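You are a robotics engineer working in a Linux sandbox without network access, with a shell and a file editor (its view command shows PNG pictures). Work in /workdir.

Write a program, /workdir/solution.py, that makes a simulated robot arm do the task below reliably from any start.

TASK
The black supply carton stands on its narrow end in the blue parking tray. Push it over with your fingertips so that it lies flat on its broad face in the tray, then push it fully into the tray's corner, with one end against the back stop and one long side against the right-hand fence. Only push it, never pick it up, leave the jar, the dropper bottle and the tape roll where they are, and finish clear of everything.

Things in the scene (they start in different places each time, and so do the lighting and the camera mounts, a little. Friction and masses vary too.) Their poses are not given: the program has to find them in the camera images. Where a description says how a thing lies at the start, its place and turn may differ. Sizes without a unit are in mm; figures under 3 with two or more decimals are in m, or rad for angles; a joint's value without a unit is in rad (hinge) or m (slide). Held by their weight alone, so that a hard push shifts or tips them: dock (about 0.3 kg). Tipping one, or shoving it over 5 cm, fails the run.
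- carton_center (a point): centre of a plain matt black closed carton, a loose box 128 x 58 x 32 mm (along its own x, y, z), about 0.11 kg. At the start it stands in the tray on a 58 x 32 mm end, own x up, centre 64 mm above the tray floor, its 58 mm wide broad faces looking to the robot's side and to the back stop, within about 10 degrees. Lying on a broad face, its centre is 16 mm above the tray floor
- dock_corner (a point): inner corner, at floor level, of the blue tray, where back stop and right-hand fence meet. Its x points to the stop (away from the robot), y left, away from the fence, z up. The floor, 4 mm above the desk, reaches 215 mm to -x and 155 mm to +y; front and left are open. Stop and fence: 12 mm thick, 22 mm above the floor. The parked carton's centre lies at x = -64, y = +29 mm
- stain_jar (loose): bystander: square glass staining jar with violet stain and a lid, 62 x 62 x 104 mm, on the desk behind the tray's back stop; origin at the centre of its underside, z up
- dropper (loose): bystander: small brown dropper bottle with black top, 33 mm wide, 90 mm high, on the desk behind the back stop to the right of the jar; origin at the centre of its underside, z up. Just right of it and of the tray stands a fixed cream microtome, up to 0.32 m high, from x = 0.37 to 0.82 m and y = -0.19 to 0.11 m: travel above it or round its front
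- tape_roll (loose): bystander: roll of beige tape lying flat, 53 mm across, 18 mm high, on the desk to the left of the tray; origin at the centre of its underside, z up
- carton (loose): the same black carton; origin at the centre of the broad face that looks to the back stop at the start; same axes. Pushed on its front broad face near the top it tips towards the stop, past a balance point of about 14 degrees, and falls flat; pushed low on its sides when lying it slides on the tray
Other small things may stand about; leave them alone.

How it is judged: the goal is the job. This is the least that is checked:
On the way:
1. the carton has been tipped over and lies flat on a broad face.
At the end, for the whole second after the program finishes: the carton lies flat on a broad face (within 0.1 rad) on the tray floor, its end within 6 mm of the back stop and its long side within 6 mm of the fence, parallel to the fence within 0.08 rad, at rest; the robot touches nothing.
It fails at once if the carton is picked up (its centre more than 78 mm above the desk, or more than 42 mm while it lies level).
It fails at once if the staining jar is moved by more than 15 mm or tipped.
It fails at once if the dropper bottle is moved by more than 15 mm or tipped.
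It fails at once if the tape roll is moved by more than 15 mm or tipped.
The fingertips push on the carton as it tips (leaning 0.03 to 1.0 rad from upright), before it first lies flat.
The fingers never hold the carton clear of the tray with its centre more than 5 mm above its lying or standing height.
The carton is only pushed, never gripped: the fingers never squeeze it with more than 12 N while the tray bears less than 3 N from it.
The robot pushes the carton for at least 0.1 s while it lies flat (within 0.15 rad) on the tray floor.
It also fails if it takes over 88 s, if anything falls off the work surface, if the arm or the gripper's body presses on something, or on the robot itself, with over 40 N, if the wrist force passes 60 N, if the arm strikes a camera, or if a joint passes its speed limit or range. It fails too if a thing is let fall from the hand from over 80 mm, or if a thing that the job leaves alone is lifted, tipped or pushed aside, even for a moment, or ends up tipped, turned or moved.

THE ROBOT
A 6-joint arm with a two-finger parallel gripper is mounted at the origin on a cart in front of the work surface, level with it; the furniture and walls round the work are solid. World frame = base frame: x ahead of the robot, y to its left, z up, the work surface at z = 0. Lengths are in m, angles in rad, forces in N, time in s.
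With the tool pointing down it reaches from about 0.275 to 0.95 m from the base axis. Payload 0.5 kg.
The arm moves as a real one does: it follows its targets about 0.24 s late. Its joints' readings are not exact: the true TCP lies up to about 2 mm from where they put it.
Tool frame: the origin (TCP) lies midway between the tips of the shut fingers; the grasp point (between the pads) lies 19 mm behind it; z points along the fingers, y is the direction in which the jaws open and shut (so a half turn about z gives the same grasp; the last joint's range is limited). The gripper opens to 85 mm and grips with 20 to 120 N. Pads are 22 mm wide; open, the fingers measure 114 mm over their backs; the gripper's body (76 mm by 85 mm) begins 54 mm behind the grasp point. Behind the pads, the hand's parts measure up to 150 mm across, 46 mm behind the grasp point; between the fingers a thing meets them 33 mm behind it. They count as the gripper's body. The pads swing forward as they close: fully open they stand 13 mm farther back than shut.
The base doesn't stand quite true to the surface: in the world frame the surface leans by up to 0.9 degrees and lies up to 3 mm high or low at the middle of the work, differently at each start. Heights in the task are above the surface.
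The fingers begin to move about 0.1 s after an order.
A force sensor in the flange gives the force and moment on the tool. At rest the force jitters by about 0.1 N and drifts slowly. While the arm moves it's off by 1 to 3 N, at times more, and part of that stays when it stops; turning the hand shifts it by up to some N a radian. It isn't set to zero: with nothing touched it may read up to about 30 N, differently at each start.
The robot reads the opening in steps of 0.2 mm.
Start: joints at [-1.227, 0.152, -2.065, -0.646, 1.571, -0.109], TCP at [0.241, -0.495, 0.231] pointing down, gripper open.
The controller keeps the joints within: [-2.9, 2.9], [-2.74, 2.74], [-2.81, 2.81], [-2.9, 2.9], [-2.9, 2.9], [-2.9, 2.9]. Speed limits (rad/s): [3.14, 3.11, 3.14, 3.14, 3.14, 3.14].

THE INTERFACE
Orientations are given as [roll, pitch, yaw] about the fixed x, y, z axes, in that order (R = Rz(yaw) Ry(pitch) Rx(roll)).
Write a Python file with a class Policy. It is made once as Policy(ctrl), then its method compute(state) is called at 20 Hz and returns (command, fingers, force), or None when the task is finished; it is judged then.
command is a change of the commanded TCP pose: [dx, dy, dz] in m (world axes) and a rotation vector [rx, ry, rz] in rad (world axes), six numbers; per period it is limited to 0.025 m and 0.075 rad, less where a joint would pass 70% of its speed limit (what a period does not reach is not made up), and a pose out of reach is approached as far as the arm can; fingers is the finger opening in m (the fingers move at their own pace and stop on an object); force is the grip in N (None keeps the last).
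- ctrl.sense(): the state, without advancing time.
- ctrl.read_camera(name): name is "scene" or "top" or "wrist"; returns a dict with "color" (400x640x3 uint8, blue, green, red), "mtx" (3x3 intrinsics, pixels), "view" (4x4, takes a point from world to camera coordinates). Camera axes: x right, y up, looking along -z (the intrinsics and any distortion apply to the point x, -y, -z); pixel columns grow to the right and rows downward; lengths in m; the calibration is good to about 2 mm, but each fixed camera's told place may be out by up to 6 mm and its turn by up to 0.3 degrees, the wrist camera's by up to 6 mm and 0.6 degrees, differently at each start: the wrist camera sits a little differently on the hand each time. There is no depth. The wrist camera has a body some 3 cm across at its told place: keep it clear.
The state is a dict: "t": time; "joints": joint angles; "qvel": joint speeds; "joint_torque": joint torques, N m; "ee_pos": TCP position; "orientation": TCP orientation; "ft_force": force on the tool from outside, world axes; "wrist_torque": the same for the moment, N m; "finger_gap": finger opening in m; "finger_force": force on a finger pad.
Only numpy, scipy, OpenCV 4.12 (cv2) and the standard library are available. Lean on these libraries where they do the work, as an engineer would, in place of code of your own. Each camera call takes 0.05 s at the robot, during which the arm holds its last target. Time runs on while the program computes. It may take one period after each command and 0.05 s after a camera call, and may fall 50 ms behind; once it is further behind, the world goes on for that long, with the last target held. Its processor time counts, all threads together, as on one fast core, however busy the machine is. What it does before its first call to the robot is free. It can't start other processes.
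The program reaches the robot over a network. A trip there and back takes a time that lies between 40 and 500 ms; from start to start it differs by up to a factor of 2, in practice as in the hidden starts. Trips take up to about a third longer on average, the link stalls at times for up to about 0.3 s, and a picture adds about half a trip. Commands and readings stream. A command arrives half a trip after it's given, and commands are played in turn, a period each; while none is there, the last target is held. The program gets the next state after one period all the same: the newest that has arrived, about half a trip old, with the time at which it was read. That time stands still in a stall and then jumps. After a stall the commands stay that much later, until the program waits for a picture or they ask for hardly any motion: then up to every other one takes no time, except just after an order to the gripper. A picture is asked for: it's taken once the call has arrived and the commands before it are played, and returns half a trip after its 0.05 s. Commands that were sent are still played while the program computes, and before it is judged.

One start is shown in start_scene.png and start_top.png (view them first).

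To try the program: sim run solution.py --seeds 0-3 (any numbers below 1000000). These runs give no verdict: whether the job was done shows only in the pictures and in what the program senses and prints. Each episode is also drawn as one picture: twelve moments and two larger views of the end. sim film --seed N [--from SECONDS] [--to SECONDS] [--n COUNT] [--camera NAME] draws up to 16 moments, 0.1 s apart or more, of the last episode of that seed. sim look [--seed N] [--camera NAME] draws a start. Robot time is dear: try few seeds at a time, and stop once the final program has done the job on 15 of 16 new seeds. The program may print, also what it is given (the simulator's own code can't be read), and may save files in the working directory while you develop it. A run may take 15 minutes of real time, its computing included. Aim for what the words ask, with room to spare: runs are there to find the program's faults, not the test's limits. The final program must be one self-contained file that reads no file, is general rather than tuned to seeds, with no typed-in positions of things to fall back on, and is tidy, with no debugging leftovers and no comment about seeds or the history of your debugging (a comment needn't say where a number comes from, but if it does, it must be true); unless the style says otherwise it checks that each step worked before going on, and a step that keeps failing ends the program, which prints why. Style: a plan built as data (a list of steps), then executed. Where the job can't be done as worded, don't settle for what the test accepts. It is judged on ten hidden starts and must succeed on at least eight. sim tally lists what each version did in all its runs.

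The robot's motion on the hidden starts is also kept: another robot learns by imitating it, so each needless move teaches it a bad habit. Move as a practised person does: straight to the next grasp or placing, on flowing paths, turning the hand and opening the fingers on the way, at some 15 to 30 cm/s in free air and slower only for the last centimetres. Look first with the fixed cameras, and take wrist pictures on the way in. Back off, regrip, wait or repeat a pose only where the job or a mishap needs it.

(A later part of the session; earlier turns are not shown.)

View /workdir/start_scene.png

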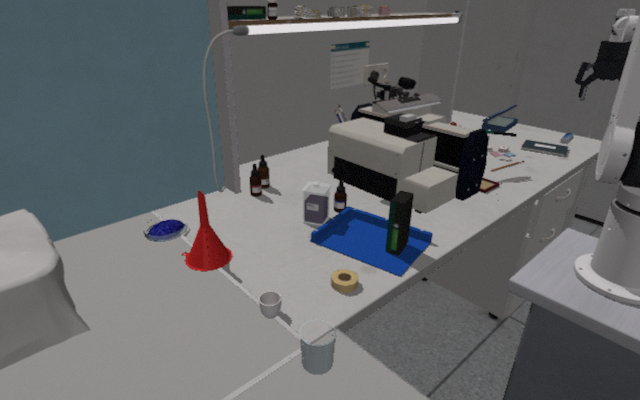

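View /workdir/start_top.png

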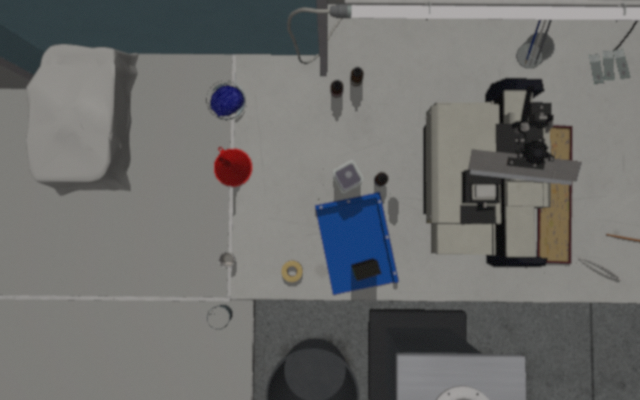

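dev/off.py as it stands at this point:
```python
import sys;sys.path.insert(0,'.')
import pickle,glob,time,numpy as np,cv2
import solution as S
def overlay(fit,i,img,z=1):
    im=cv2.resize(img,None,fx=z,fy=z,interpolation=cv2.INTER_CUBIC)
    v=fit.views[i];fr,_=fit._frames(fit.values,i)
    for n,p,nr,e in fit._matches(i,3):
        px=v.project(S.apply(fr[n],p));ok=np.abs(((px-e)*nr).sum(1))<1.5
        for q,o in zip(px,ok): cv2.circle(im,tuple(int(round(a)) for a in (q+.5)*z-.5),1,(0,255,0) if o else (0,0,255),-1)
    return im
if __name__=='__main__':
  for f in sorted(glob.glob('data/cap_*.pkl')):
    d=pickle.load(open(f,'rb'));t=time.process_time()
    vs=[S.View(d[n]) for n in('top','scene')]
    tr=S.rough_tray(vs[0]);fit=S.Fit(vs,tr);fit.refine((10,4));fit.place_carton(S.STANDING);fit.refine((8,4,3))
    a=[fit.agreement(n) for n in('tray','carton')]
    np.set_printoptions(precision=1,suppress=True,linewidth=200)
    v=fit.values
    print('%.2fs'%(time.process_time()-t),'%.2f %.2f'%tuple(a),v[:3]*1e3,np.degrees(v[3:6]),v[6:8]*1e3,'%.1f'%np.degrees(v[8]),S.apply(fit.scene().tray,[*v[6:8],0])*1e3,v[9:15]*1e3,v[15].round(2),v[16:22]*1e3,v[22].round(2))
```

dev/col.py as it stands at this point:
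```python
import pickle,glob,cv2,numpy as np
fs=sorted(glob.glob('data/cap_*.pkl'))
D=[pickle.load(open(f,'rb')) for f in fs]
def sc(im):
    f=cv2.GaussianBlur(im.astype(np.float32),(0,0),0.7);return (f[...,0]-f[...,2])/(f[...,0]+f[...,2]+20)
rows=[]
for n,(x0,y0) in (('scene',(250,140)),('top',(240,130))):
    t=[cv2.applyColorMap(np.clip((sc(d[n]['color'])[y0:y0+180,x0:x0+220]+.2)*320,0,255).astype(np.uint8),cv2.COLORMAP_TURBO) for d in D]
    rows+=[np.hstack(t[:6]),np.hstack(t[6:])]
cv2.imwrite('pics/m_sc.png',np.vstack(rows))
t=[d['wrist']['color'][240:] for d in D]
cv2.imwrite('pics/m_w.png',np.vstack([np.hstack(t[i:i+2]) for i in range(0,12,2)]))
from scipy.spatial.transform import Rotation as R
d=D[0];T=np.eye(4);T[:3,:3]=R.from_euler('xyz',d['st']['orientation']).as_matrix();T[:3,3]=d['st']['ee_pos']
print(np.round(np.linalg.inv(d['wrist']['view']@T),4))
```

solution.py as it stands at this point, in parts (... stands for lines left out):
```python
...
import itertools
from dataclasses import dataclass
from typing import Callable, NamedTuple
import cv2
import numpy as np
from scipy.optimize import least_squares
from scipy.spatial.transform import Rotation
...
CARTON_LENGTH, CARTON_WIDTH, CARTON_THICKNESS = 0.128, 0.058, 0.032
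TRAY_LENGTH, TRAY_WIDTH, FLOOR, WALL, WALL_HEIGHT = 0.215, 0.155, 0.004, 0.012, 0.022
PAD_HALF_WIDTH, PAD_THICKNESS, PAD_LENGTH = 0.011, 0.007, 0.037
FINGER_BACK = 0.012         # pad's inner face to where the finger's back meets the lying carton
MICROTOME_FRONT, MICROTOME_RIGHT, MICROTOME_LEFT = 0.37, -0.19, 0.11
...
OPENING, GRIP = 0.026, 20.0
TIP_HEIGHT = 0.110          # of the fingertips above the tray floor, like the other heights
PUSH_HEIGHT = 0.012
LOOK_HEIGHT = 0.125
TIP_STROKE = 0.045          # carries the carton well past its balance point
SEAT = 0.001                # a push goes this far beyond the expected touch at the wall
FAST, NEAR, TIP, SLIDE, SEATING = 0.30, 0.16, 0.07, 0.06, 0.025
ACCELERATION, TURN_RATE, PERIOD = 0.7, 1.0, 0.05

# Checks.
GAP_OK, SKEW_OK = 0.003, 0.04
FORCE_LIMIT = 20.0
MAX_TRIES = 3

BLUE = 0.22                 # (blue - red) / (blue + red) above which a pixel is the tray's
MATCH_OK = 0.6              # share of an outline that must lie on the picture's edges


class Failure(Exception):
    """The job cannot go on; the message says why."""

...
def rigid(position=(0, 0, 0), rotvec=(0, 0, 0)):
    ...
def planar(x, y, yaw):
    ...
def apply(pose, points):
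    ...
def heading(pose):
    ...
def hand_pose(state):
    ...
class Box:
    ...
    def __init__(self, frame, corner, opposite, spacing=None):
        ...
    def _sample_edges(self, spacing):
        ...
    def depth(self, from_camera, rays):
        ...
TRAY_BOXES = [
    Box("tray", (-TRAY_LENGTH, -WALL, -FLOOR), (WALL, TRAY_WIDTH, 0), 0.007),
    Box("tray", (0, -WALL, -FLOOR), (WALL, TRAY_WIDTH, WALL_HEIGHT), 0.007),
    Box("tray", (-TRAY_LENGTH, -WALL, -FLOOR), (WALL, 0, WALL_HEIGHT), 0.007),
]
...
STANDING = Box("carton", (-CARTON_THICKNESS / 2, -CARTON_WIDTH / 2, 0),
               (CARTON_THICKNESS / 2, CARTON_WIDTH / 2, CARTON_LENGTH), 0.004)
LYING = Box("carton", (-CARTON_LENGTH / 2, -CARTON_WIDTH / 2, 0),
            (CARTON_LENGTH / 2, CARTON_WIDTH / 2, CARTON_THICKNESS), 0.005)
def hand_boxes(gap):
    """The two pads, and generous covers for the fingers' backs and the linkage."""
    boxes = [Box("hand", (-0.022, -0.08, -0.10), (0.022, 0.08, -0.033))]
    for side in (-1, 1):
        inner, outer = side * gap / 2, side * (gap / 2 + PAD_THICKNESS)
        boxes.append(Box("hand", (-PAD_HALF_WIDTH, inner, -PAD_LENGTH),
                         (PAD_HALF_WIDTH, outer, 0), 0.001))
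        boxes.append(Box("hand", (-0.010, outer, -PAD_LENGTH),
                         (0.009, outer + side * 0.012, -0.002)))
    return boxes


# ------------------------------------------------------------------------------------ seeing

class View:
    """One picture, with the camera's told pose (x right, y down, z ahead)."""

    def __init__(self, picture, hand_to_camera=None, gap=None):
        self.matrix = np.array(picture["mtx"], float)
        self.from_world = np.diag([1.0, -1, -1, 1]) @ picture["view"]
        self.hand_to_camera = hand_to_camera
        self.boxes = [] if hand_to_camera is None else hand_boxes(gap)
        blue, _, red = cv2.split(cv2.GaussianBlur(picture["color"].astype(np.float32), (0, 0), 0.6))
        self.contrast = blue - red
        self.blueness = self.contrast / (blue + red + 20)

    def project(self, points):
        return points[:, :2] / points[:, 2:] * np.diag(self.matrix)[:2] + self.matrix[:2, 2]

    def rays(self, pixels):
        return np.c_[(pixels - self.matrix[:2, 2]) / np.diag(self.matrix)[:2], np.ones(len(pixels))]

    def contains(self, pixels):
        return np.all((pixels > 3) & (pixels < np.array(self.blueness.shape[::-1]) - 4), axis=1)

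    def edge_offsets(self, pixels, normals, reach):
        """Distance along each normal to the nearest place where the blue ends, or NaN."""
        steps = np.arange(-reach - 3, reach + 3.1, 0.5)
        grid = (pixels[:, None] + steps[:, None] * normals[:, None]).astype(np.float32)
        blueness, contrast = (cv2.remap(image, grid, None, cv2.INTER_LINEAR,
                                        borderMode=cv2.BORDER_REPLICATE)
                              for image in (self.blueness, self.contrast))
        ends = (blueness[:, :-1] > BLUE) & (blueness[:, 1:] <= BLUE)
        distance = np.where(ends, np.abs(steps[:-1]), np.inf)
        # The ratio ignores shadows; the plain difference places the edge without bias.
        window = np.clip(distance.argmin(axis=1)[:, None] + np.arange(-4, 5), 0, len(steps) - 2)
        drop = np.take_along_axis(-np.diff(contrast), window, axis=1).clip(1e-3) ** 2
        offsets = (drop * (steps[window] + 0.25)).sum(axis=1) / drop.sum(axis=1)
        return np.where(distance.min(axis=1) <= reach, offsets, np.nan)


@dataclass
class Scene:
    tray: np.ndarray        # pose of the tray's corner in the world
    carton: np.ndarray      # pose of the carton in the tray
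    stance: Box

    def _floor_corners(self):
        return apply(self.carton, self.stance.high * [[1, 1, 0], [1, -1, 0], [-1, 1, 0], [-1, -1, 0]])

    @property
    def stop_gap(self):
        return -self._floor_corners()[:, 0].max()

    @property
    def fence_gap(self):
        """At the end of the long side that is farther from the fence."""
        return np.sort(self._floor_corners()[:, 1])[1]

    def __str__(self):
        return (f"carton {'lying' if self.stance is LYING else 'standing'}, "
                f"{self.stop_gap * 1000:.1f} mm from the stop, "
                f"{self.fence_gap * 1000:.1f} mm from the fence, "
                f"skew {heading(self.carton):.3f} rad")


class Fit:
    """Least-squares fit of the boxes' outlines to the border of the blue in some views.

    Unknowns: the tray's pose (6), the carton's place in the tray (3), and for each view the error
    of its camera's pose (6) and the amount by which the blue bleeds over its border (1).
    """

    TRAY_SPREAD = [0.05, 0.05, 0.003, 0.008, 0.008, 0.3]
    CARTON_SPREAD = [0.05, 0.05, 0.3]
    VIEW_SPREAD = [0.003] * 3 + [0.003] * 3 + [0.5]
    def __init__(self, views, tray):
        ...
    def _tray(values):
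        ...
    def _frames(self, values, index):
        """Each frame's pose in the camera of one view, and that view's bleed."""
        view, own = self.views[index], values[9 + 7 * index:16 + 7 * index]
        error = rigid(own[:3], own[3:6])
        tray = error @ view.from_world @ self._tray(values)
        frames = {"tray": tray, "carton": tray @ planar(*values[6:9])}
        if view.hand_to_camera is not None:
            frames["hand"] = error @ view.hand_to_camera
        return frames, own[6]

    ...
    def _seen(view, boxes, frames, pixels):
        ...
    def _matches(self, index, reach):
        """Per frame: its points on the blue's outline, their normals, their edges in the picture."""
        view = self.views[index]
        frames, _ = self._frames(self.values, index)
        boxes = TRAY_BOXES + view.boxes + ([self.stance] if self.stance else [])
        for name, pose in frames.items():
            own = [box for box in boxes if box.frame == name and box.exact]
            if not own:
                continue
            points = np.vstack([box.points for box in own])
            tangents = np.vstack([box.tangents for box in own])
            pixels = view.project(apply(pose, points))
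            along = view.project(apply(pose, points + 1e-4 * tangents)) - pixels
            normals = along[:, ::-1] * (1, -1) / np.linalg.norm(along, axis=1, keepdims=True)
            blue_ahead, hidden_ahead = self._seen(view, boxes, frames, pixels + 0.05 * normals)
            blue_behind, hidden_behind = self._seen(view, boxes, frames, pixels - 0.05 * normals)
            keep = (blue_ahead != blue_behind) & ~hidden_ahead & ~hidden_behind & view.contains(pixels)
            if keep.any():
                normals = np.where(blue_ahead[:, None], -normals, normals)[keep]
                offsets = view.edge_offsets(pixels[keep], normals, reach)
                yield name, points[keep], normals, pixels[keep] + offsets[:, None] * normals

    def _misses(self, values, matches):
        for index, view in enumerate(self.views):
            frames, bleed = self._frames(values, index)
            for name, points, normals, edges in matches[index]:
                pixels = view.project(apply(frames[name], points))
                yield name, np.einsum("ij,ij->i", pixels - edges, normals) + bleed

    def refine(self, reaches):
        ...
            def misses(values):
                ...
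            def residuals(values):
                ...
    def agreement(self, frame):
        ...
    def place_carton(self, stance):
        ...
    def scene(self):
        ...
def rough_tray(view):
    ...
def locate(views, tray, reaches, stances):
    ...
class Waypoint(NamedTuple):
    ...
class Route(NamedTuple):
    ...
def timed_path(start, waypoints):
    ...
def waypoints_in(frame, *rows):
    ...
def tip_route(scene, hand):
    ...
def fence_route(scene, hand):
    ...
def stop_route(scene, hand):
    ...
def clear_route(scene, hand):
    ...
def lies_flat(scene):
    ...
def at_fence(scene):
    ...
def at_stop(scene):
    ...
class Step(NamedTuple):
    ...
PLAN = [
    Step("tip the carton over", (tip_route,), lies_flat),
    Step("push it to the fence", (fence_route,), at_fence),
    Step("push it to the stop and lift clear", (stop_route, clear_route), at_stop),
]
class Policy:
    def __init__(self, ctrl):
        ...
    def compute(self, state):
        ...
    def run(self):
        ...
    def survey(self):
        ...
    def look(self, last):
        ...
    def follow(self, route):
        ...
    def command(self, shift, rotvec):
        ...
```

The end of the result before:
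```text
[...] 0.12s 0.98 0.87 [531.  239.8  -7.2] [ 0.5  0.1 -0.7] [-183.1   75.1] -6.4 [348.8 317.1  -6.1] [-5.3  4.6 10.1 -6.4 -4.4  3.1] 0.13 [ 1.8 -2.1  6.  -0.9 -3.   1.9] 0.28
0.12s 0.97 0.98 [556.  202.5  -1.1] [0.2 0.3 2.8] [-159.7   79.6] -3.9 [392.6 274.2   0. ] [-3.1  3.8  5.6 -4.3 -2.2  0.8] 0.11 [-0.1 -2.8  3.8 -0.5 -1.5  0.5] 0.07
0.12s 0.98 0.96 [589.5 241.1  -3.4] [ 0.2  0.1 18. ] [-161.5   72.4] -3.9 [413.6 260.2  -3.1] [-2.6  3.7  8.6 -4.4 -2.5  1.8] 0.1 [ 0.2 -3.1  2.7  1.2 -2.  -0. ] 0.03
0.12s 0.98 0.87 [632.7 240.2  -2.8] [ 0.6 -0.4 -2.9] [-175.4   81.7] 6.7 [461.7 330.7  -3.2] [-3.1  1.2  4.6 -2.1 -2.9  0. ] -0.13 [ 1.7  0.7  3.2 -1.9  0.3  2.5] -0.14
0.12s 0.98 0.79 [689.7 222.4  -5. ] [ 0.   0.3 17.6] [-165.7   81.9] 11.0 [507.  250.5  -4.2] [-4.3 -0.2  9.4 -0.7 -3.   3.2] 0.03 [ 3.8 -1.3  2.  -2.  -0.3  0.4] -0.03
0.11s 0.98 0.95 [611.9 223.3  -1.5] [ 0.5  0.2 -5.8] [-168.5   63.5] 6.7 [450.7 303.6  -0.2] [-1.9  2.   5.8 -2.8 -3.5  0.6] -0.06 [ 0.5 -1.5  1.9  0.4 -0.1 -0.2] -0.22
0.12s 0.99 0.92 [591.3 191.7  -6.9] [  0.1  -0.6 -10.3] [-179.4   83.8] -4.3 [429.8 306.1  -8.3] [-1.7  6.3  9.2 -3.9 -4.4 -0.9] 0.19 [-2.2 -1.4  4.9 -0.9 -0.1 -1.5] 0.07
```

```bash
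cd /workdir; cat > dev/ov.py <<'E'
from off import *
out=[]
for f in sorted(glob.glob('data/cap_*.pkl'))[1:3]:
    d=pickle.load(open(f,'rb'))
    vs=[S.View(d[n]) for n in('top','scene')]
    tr=S.rough_tray(vs[0]);fit=S.Fit(vs,tr);fit.refine((10,4));fit.place_carton(S.STANDING);fit.refine((8,4,3))
    r=[]
    for i,n in enumerate(('top','scene')):
        im=overlay(fit,i,d[n]['color'],6);fr,_=fit._frames(fit.values,i)
        c=(vs[i].project(S.apply(fr['tray'],[[-.1,.07,0]]))[0]*6).astype(int)
        r.append(im[c[1]-380:c[1]+380,c[0]-450:c[0]+450])
    out.append(np.hstack(r))
cv2.imwrite('pics/ov.png',np.vstack(out))
E
python3 dev/ov.py
```

View /workdir/pics/ov.png

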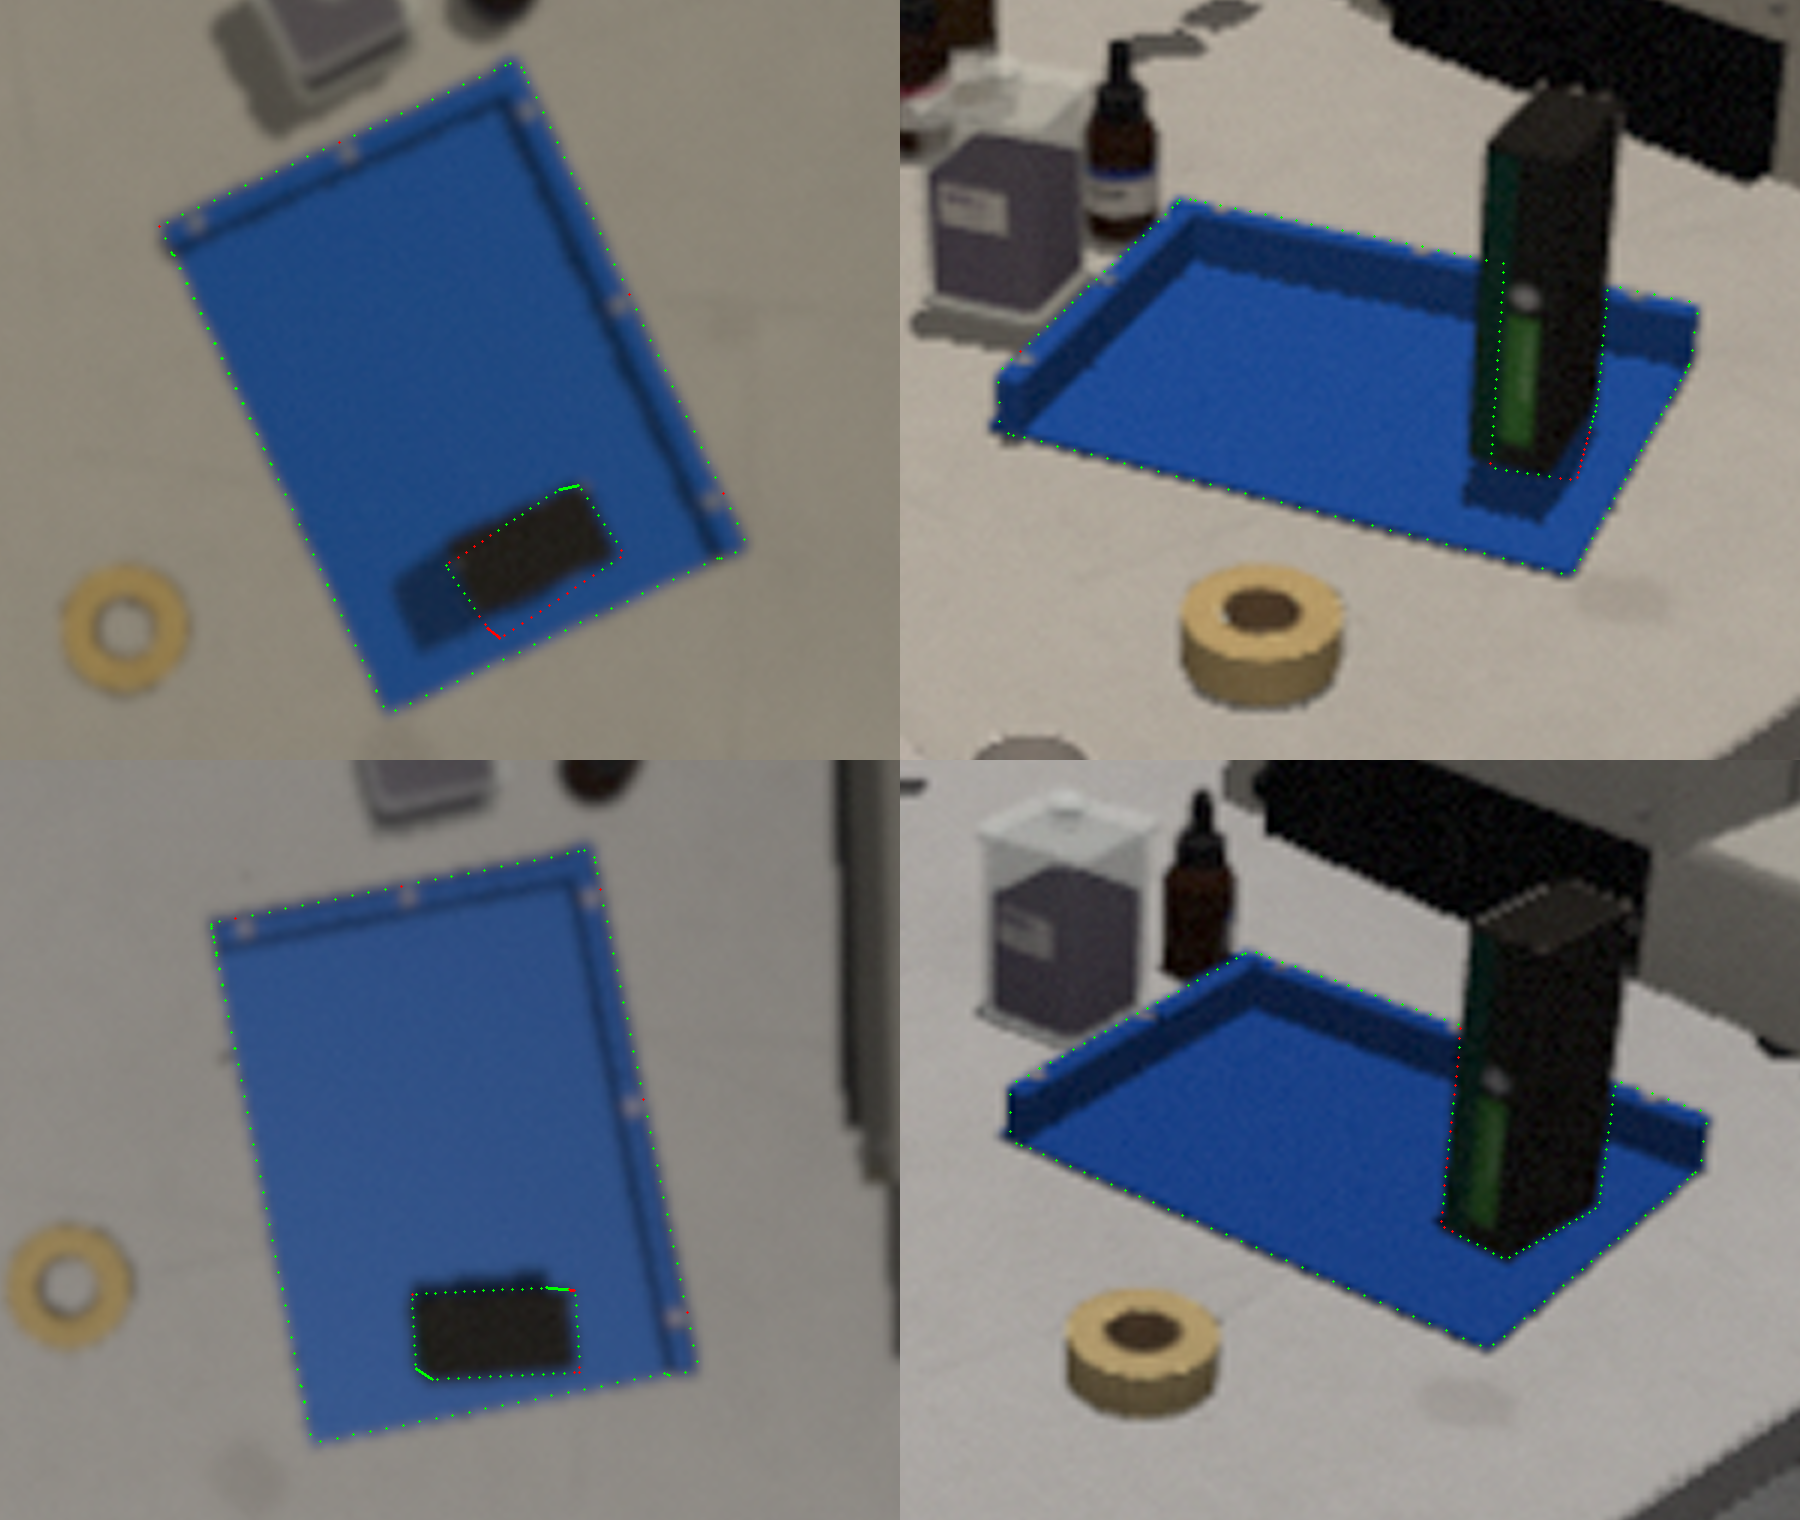

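```bash
cd /workdir; python3 - <<'E'
s=open('solution.py').read()
s=s.replace('''        blue, _, red = cv2.split(cv2.GaussianBlur(picture["color"].astype(np.float32), (0, 0), 0.6))
        self.contrast = blue - red
        self.blueness = self.contrast / (blue + red + 20)
''','''        blue, green, red = cv2.split(cv2.GaussianBlur(np.float32(picture["color"]), (0, 0), 0.6))
        rest = np.maximum(green, red)
        self.contrast = blue - rest
        self.blueness = self.contrast / (blue + rest + 20)
''').replace("BLUE = 0.22                 # (blue - red) / (blue + red) above which a pixel is the tray's","BLUE = 0.13                 # blueness above which a pixel is the tray's")
open('solution.py','w').write(s)
E
cat > dev/dim.py <<'E'
from off import *
D=[pickle.load(open(f,'rb')) for f in sorted(glob.glob('data/cap_*.pkl'))]
rows=[]
for n,(x0,y0) in (('scene',(250,140)),('top',(240,130))):
    t=[]
    for d in D:
        b=S.View(d[n]).blueness[y0:y0+180,x0:x0+220]
        im=cv2.applyColorMap(np.clip((b+.1)*500,0,255).astype(np.uint8),cv2.COLORMAP_TURBO)
        im[np.abs(b-S.BLUE)<.02]=255
        t.append(im)
    rows+=[np.hstack(t[:6]),np.hstack(t[6:])]
cv2.imwrite('pics/m_sc.png',cv2.resize(np.vstack(rows),None,fx=1.4,fy=1.4))
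for L,W in itertools.product((.215,.212,.209,.203),(.155,.152,.149,.143)) if (itertools:=__import__('itertools')) else 0:
    S.TRAY_BOXES[:]=[S.Box("tray",(-L,-.012,-.004),(.012,W,0),.007),S.Box("tray",(0,-.012,-.004),(.012,W,.022),.007),S.Box("tray",(-L,-.012,-.004),(.012,0,.022),.007)]
    R=[]
    for d in D:
        vs=[S.View(d[n]) for n in('top','scene')]
        fit=S.Fit(vs,S.rough_tray(vs[0]));fit.refine((10,4));fit.place_carton(S.STANDING);fit.refine((8,4,3))
        m=np.concatenate([x for _,x in fit._misses(fit.values,[list(fit._matches(i,3)) for i in (0,1)])])
        v=fit.values
        R.append([np.nanmean(np.abs(m)),fit.agreement('carton'),v[2]*1e3,v[11]*1e3,v[18]*1e3,v[15],v[22]])
    print(L,W,np.round(np.mean(R,0),3))
E
OMP_NUM_THREADS=1 python3 dev/dim.py
```

View /workdir/pics/m_sc.png

```text
0.215 0.155 [ 0.242  0.897 -3.54   7.416  3.025  0.264  0.008]
0.215 0.152 [ 0.227  0.898 -2.229  5.794  2.493  0.487  0.154]
0.215 0.149 [0.302 0.88  0.29  2.615 2.012 0.688 0.267]
0.215 0.143 [ 0.52   0.917  3.047 -0.554  0.86   0.969  0.433]
0.212 0.155 [ 0.303  0.886 -0.711  4.76   2.03   0.38   0.069]
0.212 0.152 [0.2   0.904 0.197 3.781 1.478 0.559 0.192]
0.212 0.149 [0.238 0.901 1.951 1.654 0.789 0.736 0.307]
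0.212 0.143 [ 0.443  0.885  4.487 -1.108 -0.537  0.974  0.479]
0.209 0.155 [0.376 0.895 1.609 2.574 1.172 0.528 0.168]
0.209 0.152 [0.271 0.898 2.859 1.289 0.564 0.645 0.253]
0.209 0.149 [ 0.2    0.904  4.466 -0.578 -0.235  0.827  0.347]
0.209 0.143 [ 0.377  0.88   6.421 -2.556 -1.597  1.058  0.525]
0.203 0.155 [ 0.532  0.865  3.335  2.594 -1.359  0.568  0.275]
0.203 0.152 [ 0.439  0.907  5.137  0.671 -2.001  0.699  0.352]
0.203 0.149 [ 0.34   0.911  7.873 -2.766 -2.491  0.917  0.453]
0.203 0.143 [ 0.268  0.888 12.357 -8.656 -3.287  1.406  0.688]
```

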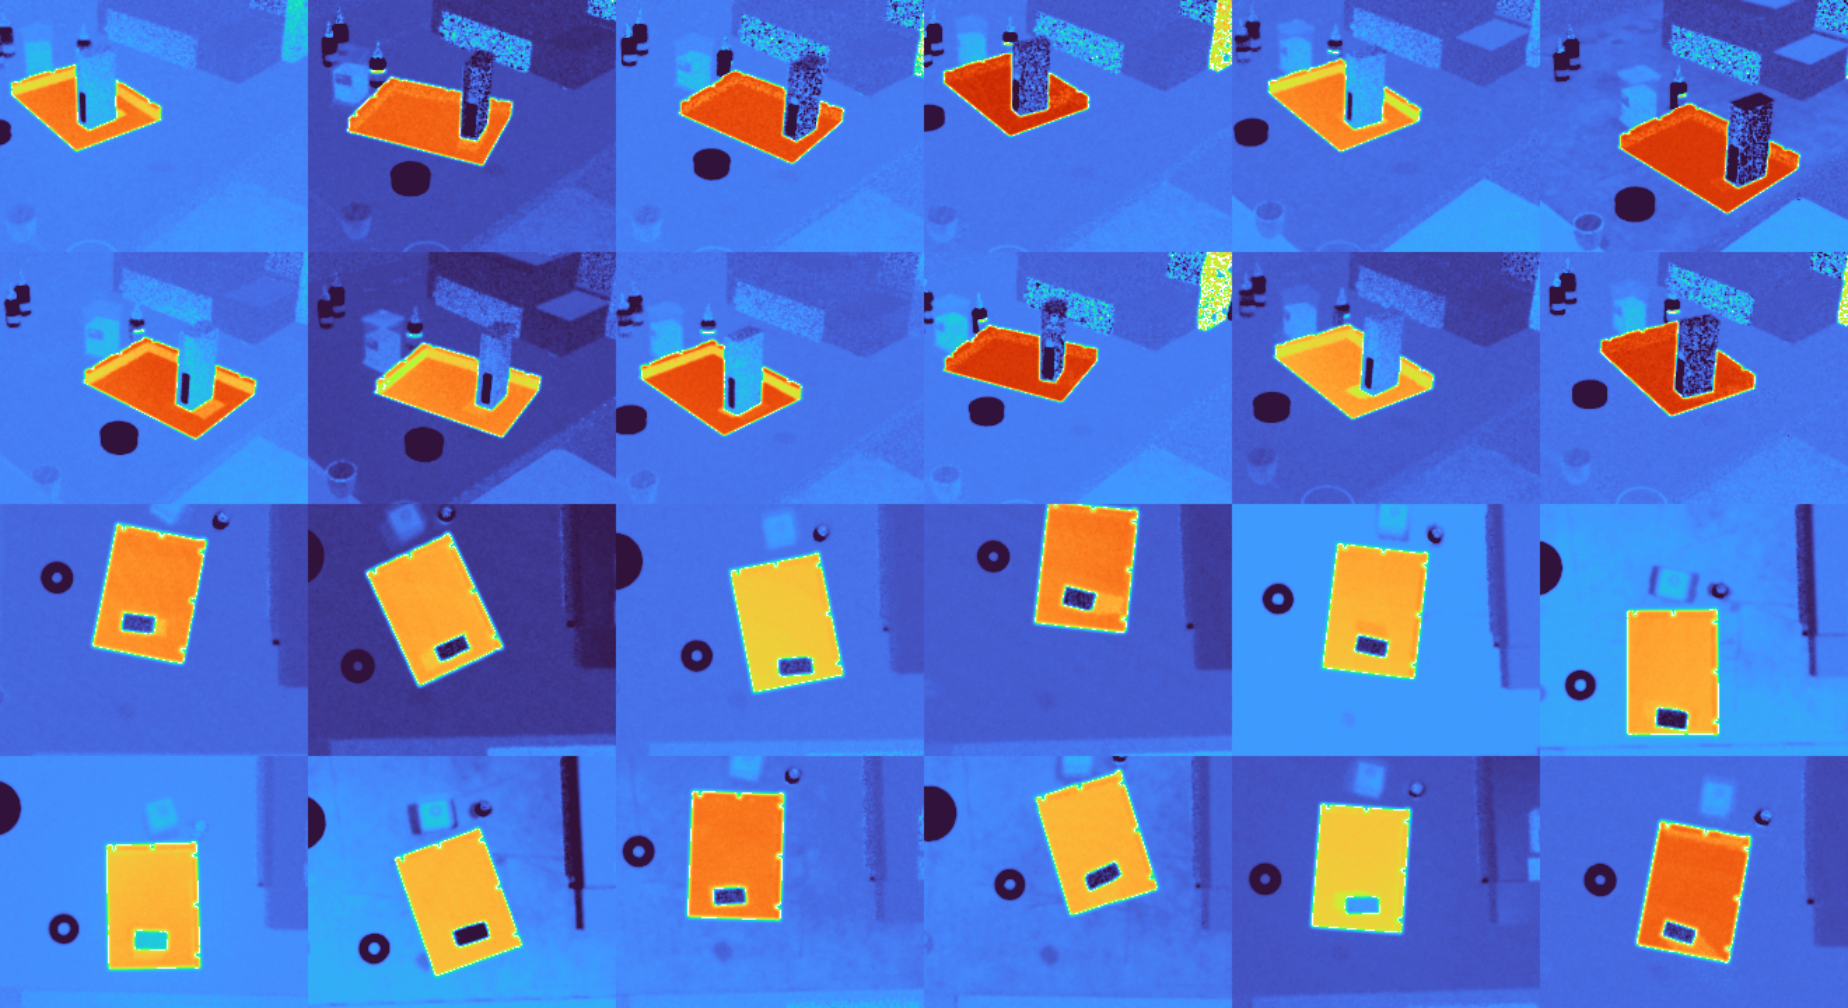

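```bash
cd /workdir; python3 - <<'E'
s=open('solution.py').read()
s=s.replace("BLUE = 0.13 ","BLUE = 0.15 ")
s=s.replace("and the amount by which the blue bleeds over its border (1).","and how far the blue bleeds over the desk and over dark things (2).")
s=s.replace("[0.003] * 3 + [0.5]","[0.003] * 3 + [0.3] * 2")
s=s.replace("values[9 + 7 * index:16 + 7 * index]","values[9 + 8 * index:17 + 8 * index]")
s=s.replace("return frames, own[6]",'return frames, {"tray": own[6], "carton": own[7], "hand": own[7]}')
s=s.replace("normals) + bleed","normals) + bleed[name]")
s=s.replace('''            keep = (blue_ahead != blue_behind) & ~hidden_ahead & ~hidden_behind & view.contains(pixels)
''','''            end_on = length < 0.3 * length.max()
            keep = (blue_ahead != blue_behind) & ~(hidden_ahead | hidden_behind | end_on)
            keep &= view.contains(pixels)
''').replace('''            normals = along[:, ::-1] * (1, -1) / np.linalg.norm(along, axis=1, keepdims=True)
''','''            length = np.linalg.norm(along, axis=1)
            normals = along[:, ::-1] * (1, -1) / length[:, None]
''')
open('solution.py','w').write(s)
E
sed -i 's/v\[9:15\].*/v[9:15]*1e3,str(v[15:17]*10),v[17:23]*1e3,v[23:25]*10)/' dev/off.py; OMP_NUM_THREADS=1 python3 dev/off.py
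cat > dev/wrap.txt <<'E'

import pickle as _pk, time as _tm
class _Ctrl:
    def __init__(s,c,log): s.c=c; s.log=log
    def sense(s): return s.c.sense()
    def read_camera(s,n):
        p=s.c.read_camera(n); s.log['pics'].append((n,p,len(s.log['st']))); return p
_P=Policy
class Policy(_P):
    def __init__(s,c):
        s.log={'pics':[],'st':[],'tg':[],'sc':[]}
        super().__init__(_Ctrl(c,s.log)); s.log['h2c']=s.hand_to_camera
    def survey(s):
        r=super().survey(); print('survey',r,np.round(r.tray[:3,3]*1e3,1),round(heading(r.tray),3)); s.log['sc'].append((r.tray,r.carton)); return r
    def look(s,l):
        r=super().look(l); print('  t %.2f tray moved'%s.state['t'],np.round(apply(np.linalg.inv(l.tray),r.tray[:3,3])*1e3,1),round(heading(r.tray)-heading(l.tray),3)); s.log['sc'].append((r.tray,r.carton)); return r
    def compute(s,st):
        s.log['st'].append(st)
        r=super().compute(st)
        s.log['tg'].append(s.target.copy())
        if r is None:
            f='/workdir/data/%s_%d.pkl'%(_TAG,_tm.time()*1000); print(f)
            _pk.dump(s.log,open(f,'wb'))
        return r
E
cat > dev/go.sh <<'E'
#!/bin/bash
# go.sh tag seeds [extra python]
cd /workdir; (cat solution.py dev/wrap.txt; echo "_TAG='$1'"; echo "$3") > dev/run_$1.py; sim run dev/run_$1.py --seeds $2
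E
chmod +x dev/go.sh; dev/go.sh a 0-1 'del PLAN[1:]'
```

```text
0.13s 0.98 0.96 [656.6 213.3   2.9] [  0.3  -0.  -10.9] [-162.2   82.1] 3.8 [512.9 324.7   3.3] [-2.6 -0.5  1.3  1.6 -1.5  0.9] [-1.4  5.3] [ 2.3 -0.8  1.1 -1.8  0.8  0.6] [-4.4  1.5]
0.12s 0.98 0.98 [635.4 303.3   2.6] [ 0.1  0.6 23.9] [-174.5   74.1] -0.9 [445.9 300.1   4.7] [-1.8  1.6 -0.2 -2.5 -2.1  0.5] [-2.3  5.3] [ 0.4  0.2  2.8 -1.5 -0.1 -0.6] [-5.3  3.4]
0.12s 0.98 0.97 [611.8 206.9   2.4] [-0.1 -0.8 10.3] [-179.1   74.6] -5.1 [422.3 248.1  -0.2] [ 0.1  0.5  1.1 -0.9  1.8  0.4] [-2.  3.] [-0.3  0.3  0.5  0.1 -2.   2.1] [-4.3  2.2]
0.12s 0.99 0.96 [694.4 182.9  -0.3] [ 0.2 -0.4 -8.1] [-167.2   80.7] -7.3 [540.3 286.3  -1. ] [-0.7  0.2  1.4  0.7 -0.3 -0.2] [-0.4  5.8] [ 0.5  2.3  1.8 -3.8  0.2  1. ] [-3.2  3.6]
0.12s 0.98 0.97 [640.4 208.3   3.1] [-0.2  0.5 -8.4] [-167.9   73.6] -5.4 [485.2 305.7   4. ] [-1.5  1.8  1.9 -2.8 -1.2  1.8] [-3.6  4.9] [ 0.  -2.1  1.4  1.3 -1.4 -1.3] [-3.9  1.6]
0.12s 0.98 0.96 [523.7 249.2   2.1] [ 0.5  0.3 -0.8] [-180.7   74.3] -6.6 [344.1 326.1   3.6] [-1.2  0.8  1.4 -3.2 -0.8  1.7] [-4.   6.6] [ 0.5 -0.1  1.4 -0.  -2.3  1.6] [-4.7  3.2]
0.12s 0.98 0.96 [551.6 208.4   5.1] [0.2 0.4 2.7] [-159.1   79.4] -3.2 [388.9 280.1   6.5] [-0.7  1.6 -0.7 -2.6 -0.2  0.4] [-1.7  3.6] [-0.7 -1.1  1.3 -0.1 -1.2  0.1] [-2.7  2.8]
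0.12s 0.98 0.98 [585.  247.4   3.8] [-0.   0.2 17.9] [-160.9   72.8] -1.9 [409.5 267.3   4.6] [-0.7  1.   0.5 -2.8 -0.3  0.7] [-3.3  4.5] [-0.1 -0.9  0.8  1.2 -1.2  0.5] [-2.6  1.8]
0.12s 0.98 0.96 [628.1 244.4   1.1] [ 0.5 -0.4 -2.9] [-174.9   81.6] 6.0 [457.6 334.8   0.8] [-1.3 -0.7  1.1 -0.4 -1.2 -0.3] [-2.   3.5] [ 1.5  1.5  1.  -1.3  0.5  2.6] [-4.   1.6]
0.12s 0.98 0.96 [683.  228.9   2.3] [ 0.   0.3 17.5] [-164.7   83. ] 7.8 [501.  258.5   3.1] [-1.4 -1.6  1.2  2.3 -1.   1.7] [-3.3  3.7] [ 2.2  0.7  0.1 -2.   0.5 -0.9] [-3.6  2.2]
0.12s 0.98 0.98 [608.2 227.5   3.1] [ 0.2  0.4 -5.9] [-169.    65.3] 5.6 [446.7 309.8   4.7] [-1.6 -0.5  1.2 -1.8 -1.   0.9] [-1.2  1.2] [ 1.6 -0.5  0.4  0.4 -0.4  1.5] [-3.5  2.1]
0.11s 0.99 0.94 [584.  200.    1.7] [ -0.3  -0.1 -10.3] [-178.8   85.6] -5.8 [423.5 316.3   0.8] [-0.5  1.7  0.7 -1.9 -0.1 -0.2] [-2.   5.8] [-0.7  0.5  2.  -0.7 -0.7  0.3] [-3.   4.5]
seed 0: ran (7.92 s, 0.39 s of it while the program computed)
  peaks (forces smoothed over 0.04 s; joint_speed as a share of its limit): {'wrist_N': 0.72, 'joint_speed': 0.3}
  printed:
    survey carton standing, 144.3 mm from the stop, 54.2 mm from the fence, skew 0.067 rad [656.7 213.2   2.8] -0.191
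    Stopped: the wrist camera does not show the carton lying or standing in the tray
    /workdir/data/a_1799224507862.pkl
seed 1: ran (7.5 s, 0.37 s of it while the program computed)
  peaks (forces smoothed over 0.04 s; joint_speed as a share of its limit): {'wrist_N': 0.7, 'joint_speed': 0.31}
  printed:
    survey carton standing, 158.0 mm from the stop, 45.3 mm from the fence, skew -0.017 rad [635.4 303.2   2.6] 0.418
    Stopped: the wrist camera does not show the carton lying or standing in the tray
    /workdir/data/a_1799224507286.pkl
seed 0 drawn, picture: /workdir/pics/film_14_0.png
seed 1 drawn, picture: /workdir/pics/film_14_1.png
2 run
```

View /workdir/pics/film_14_0.png

```bash
cd /workdir; cat > dev/wr.py <<'E'
from off import *
np.set_printoptions(precision=1,suppress=True,linewidth=200)
out=[]
for f in sorted(glob.glob('data/%s_*.pkl'%sys.argv[1])):
    L=pickle.load(open(f,'rb'));k=0;last=None
    for n,p,i in L['pics'][3:]:
        if n!='wrist' or i==last: continue
        last=i
        v=S.View(p,L['h2c'],L['st'][i-1]['finger_gap']);fit=S.Fit([v],L['sc'][k][0]);k+=1
        fit.refine((40,20,8));fit.place_carton(S.LYING);fit.refine((8,4,3))
        x=fit.values
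        print(f[-10:],['%.2f'%fit.agreement(n) for n in('tray','carton','hand')],fit.scene(),x[:3]*1e3,x[3:5]*1e3,x[9:15]*1e3,x[15:]*10,L['st'][i-1]['finger_gap'])
        out.append(overlay(fit,0,p['color'],float(sys.argv[2])))
c=int(sys.argv[3])
while len(out)%c: out.append(out[0]*0)
cv2.imwrite('pics/ov.png',np.vstack([np.hstack(out[i:i+c]) for i in range(0,len(out),c)]))
E
python3 dev/wr.py a 2 1
```

View /workdir/pics/ov.png

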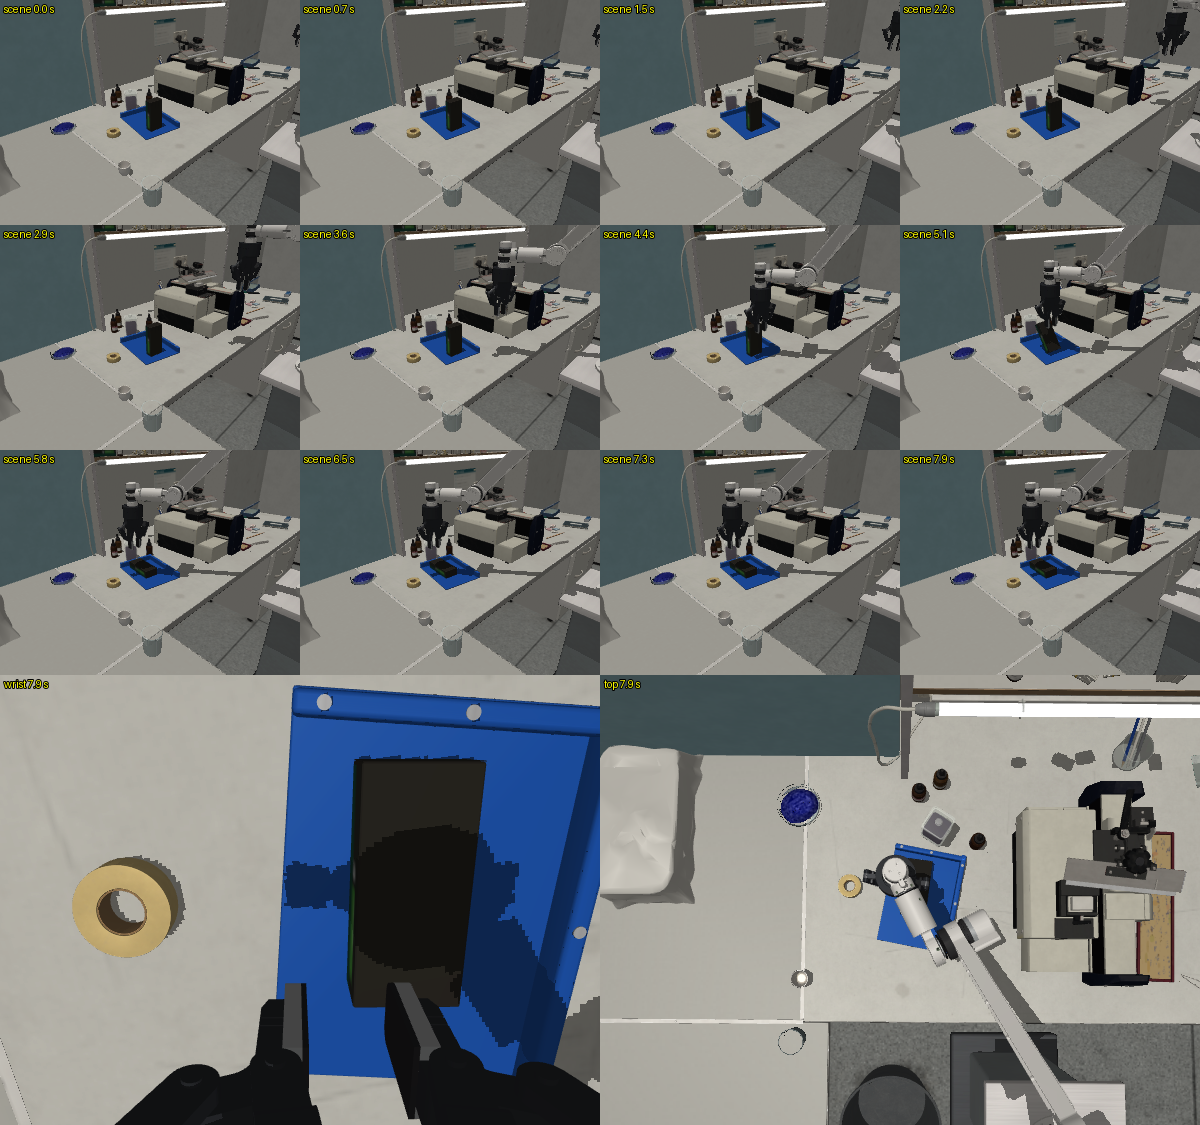

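```text
507286.pkl ['0.98', '0.85', '0.43'] carton lying, 33.5 mm from the stop, 43.9 mm from the fence, skew -0.028 rad [638.9 294.4   1.7] [-6.5 13.2] [-12.6  -0.4   1.1  -2.2  -2.2   0.2] [-0.   0.3] 0.026062
507862.pkl ['0.95', '1.00', '0.00'] carton lying, 15.8 mm from the stop, 62.8 mm from the fence, skew 0.063 rad [651.7 218.    3.6] [5.7 5.5] [-0.  -0.1  0.3 -0.9 -0.7 -0.2] [-0.2 -1. ] 0.026062
```

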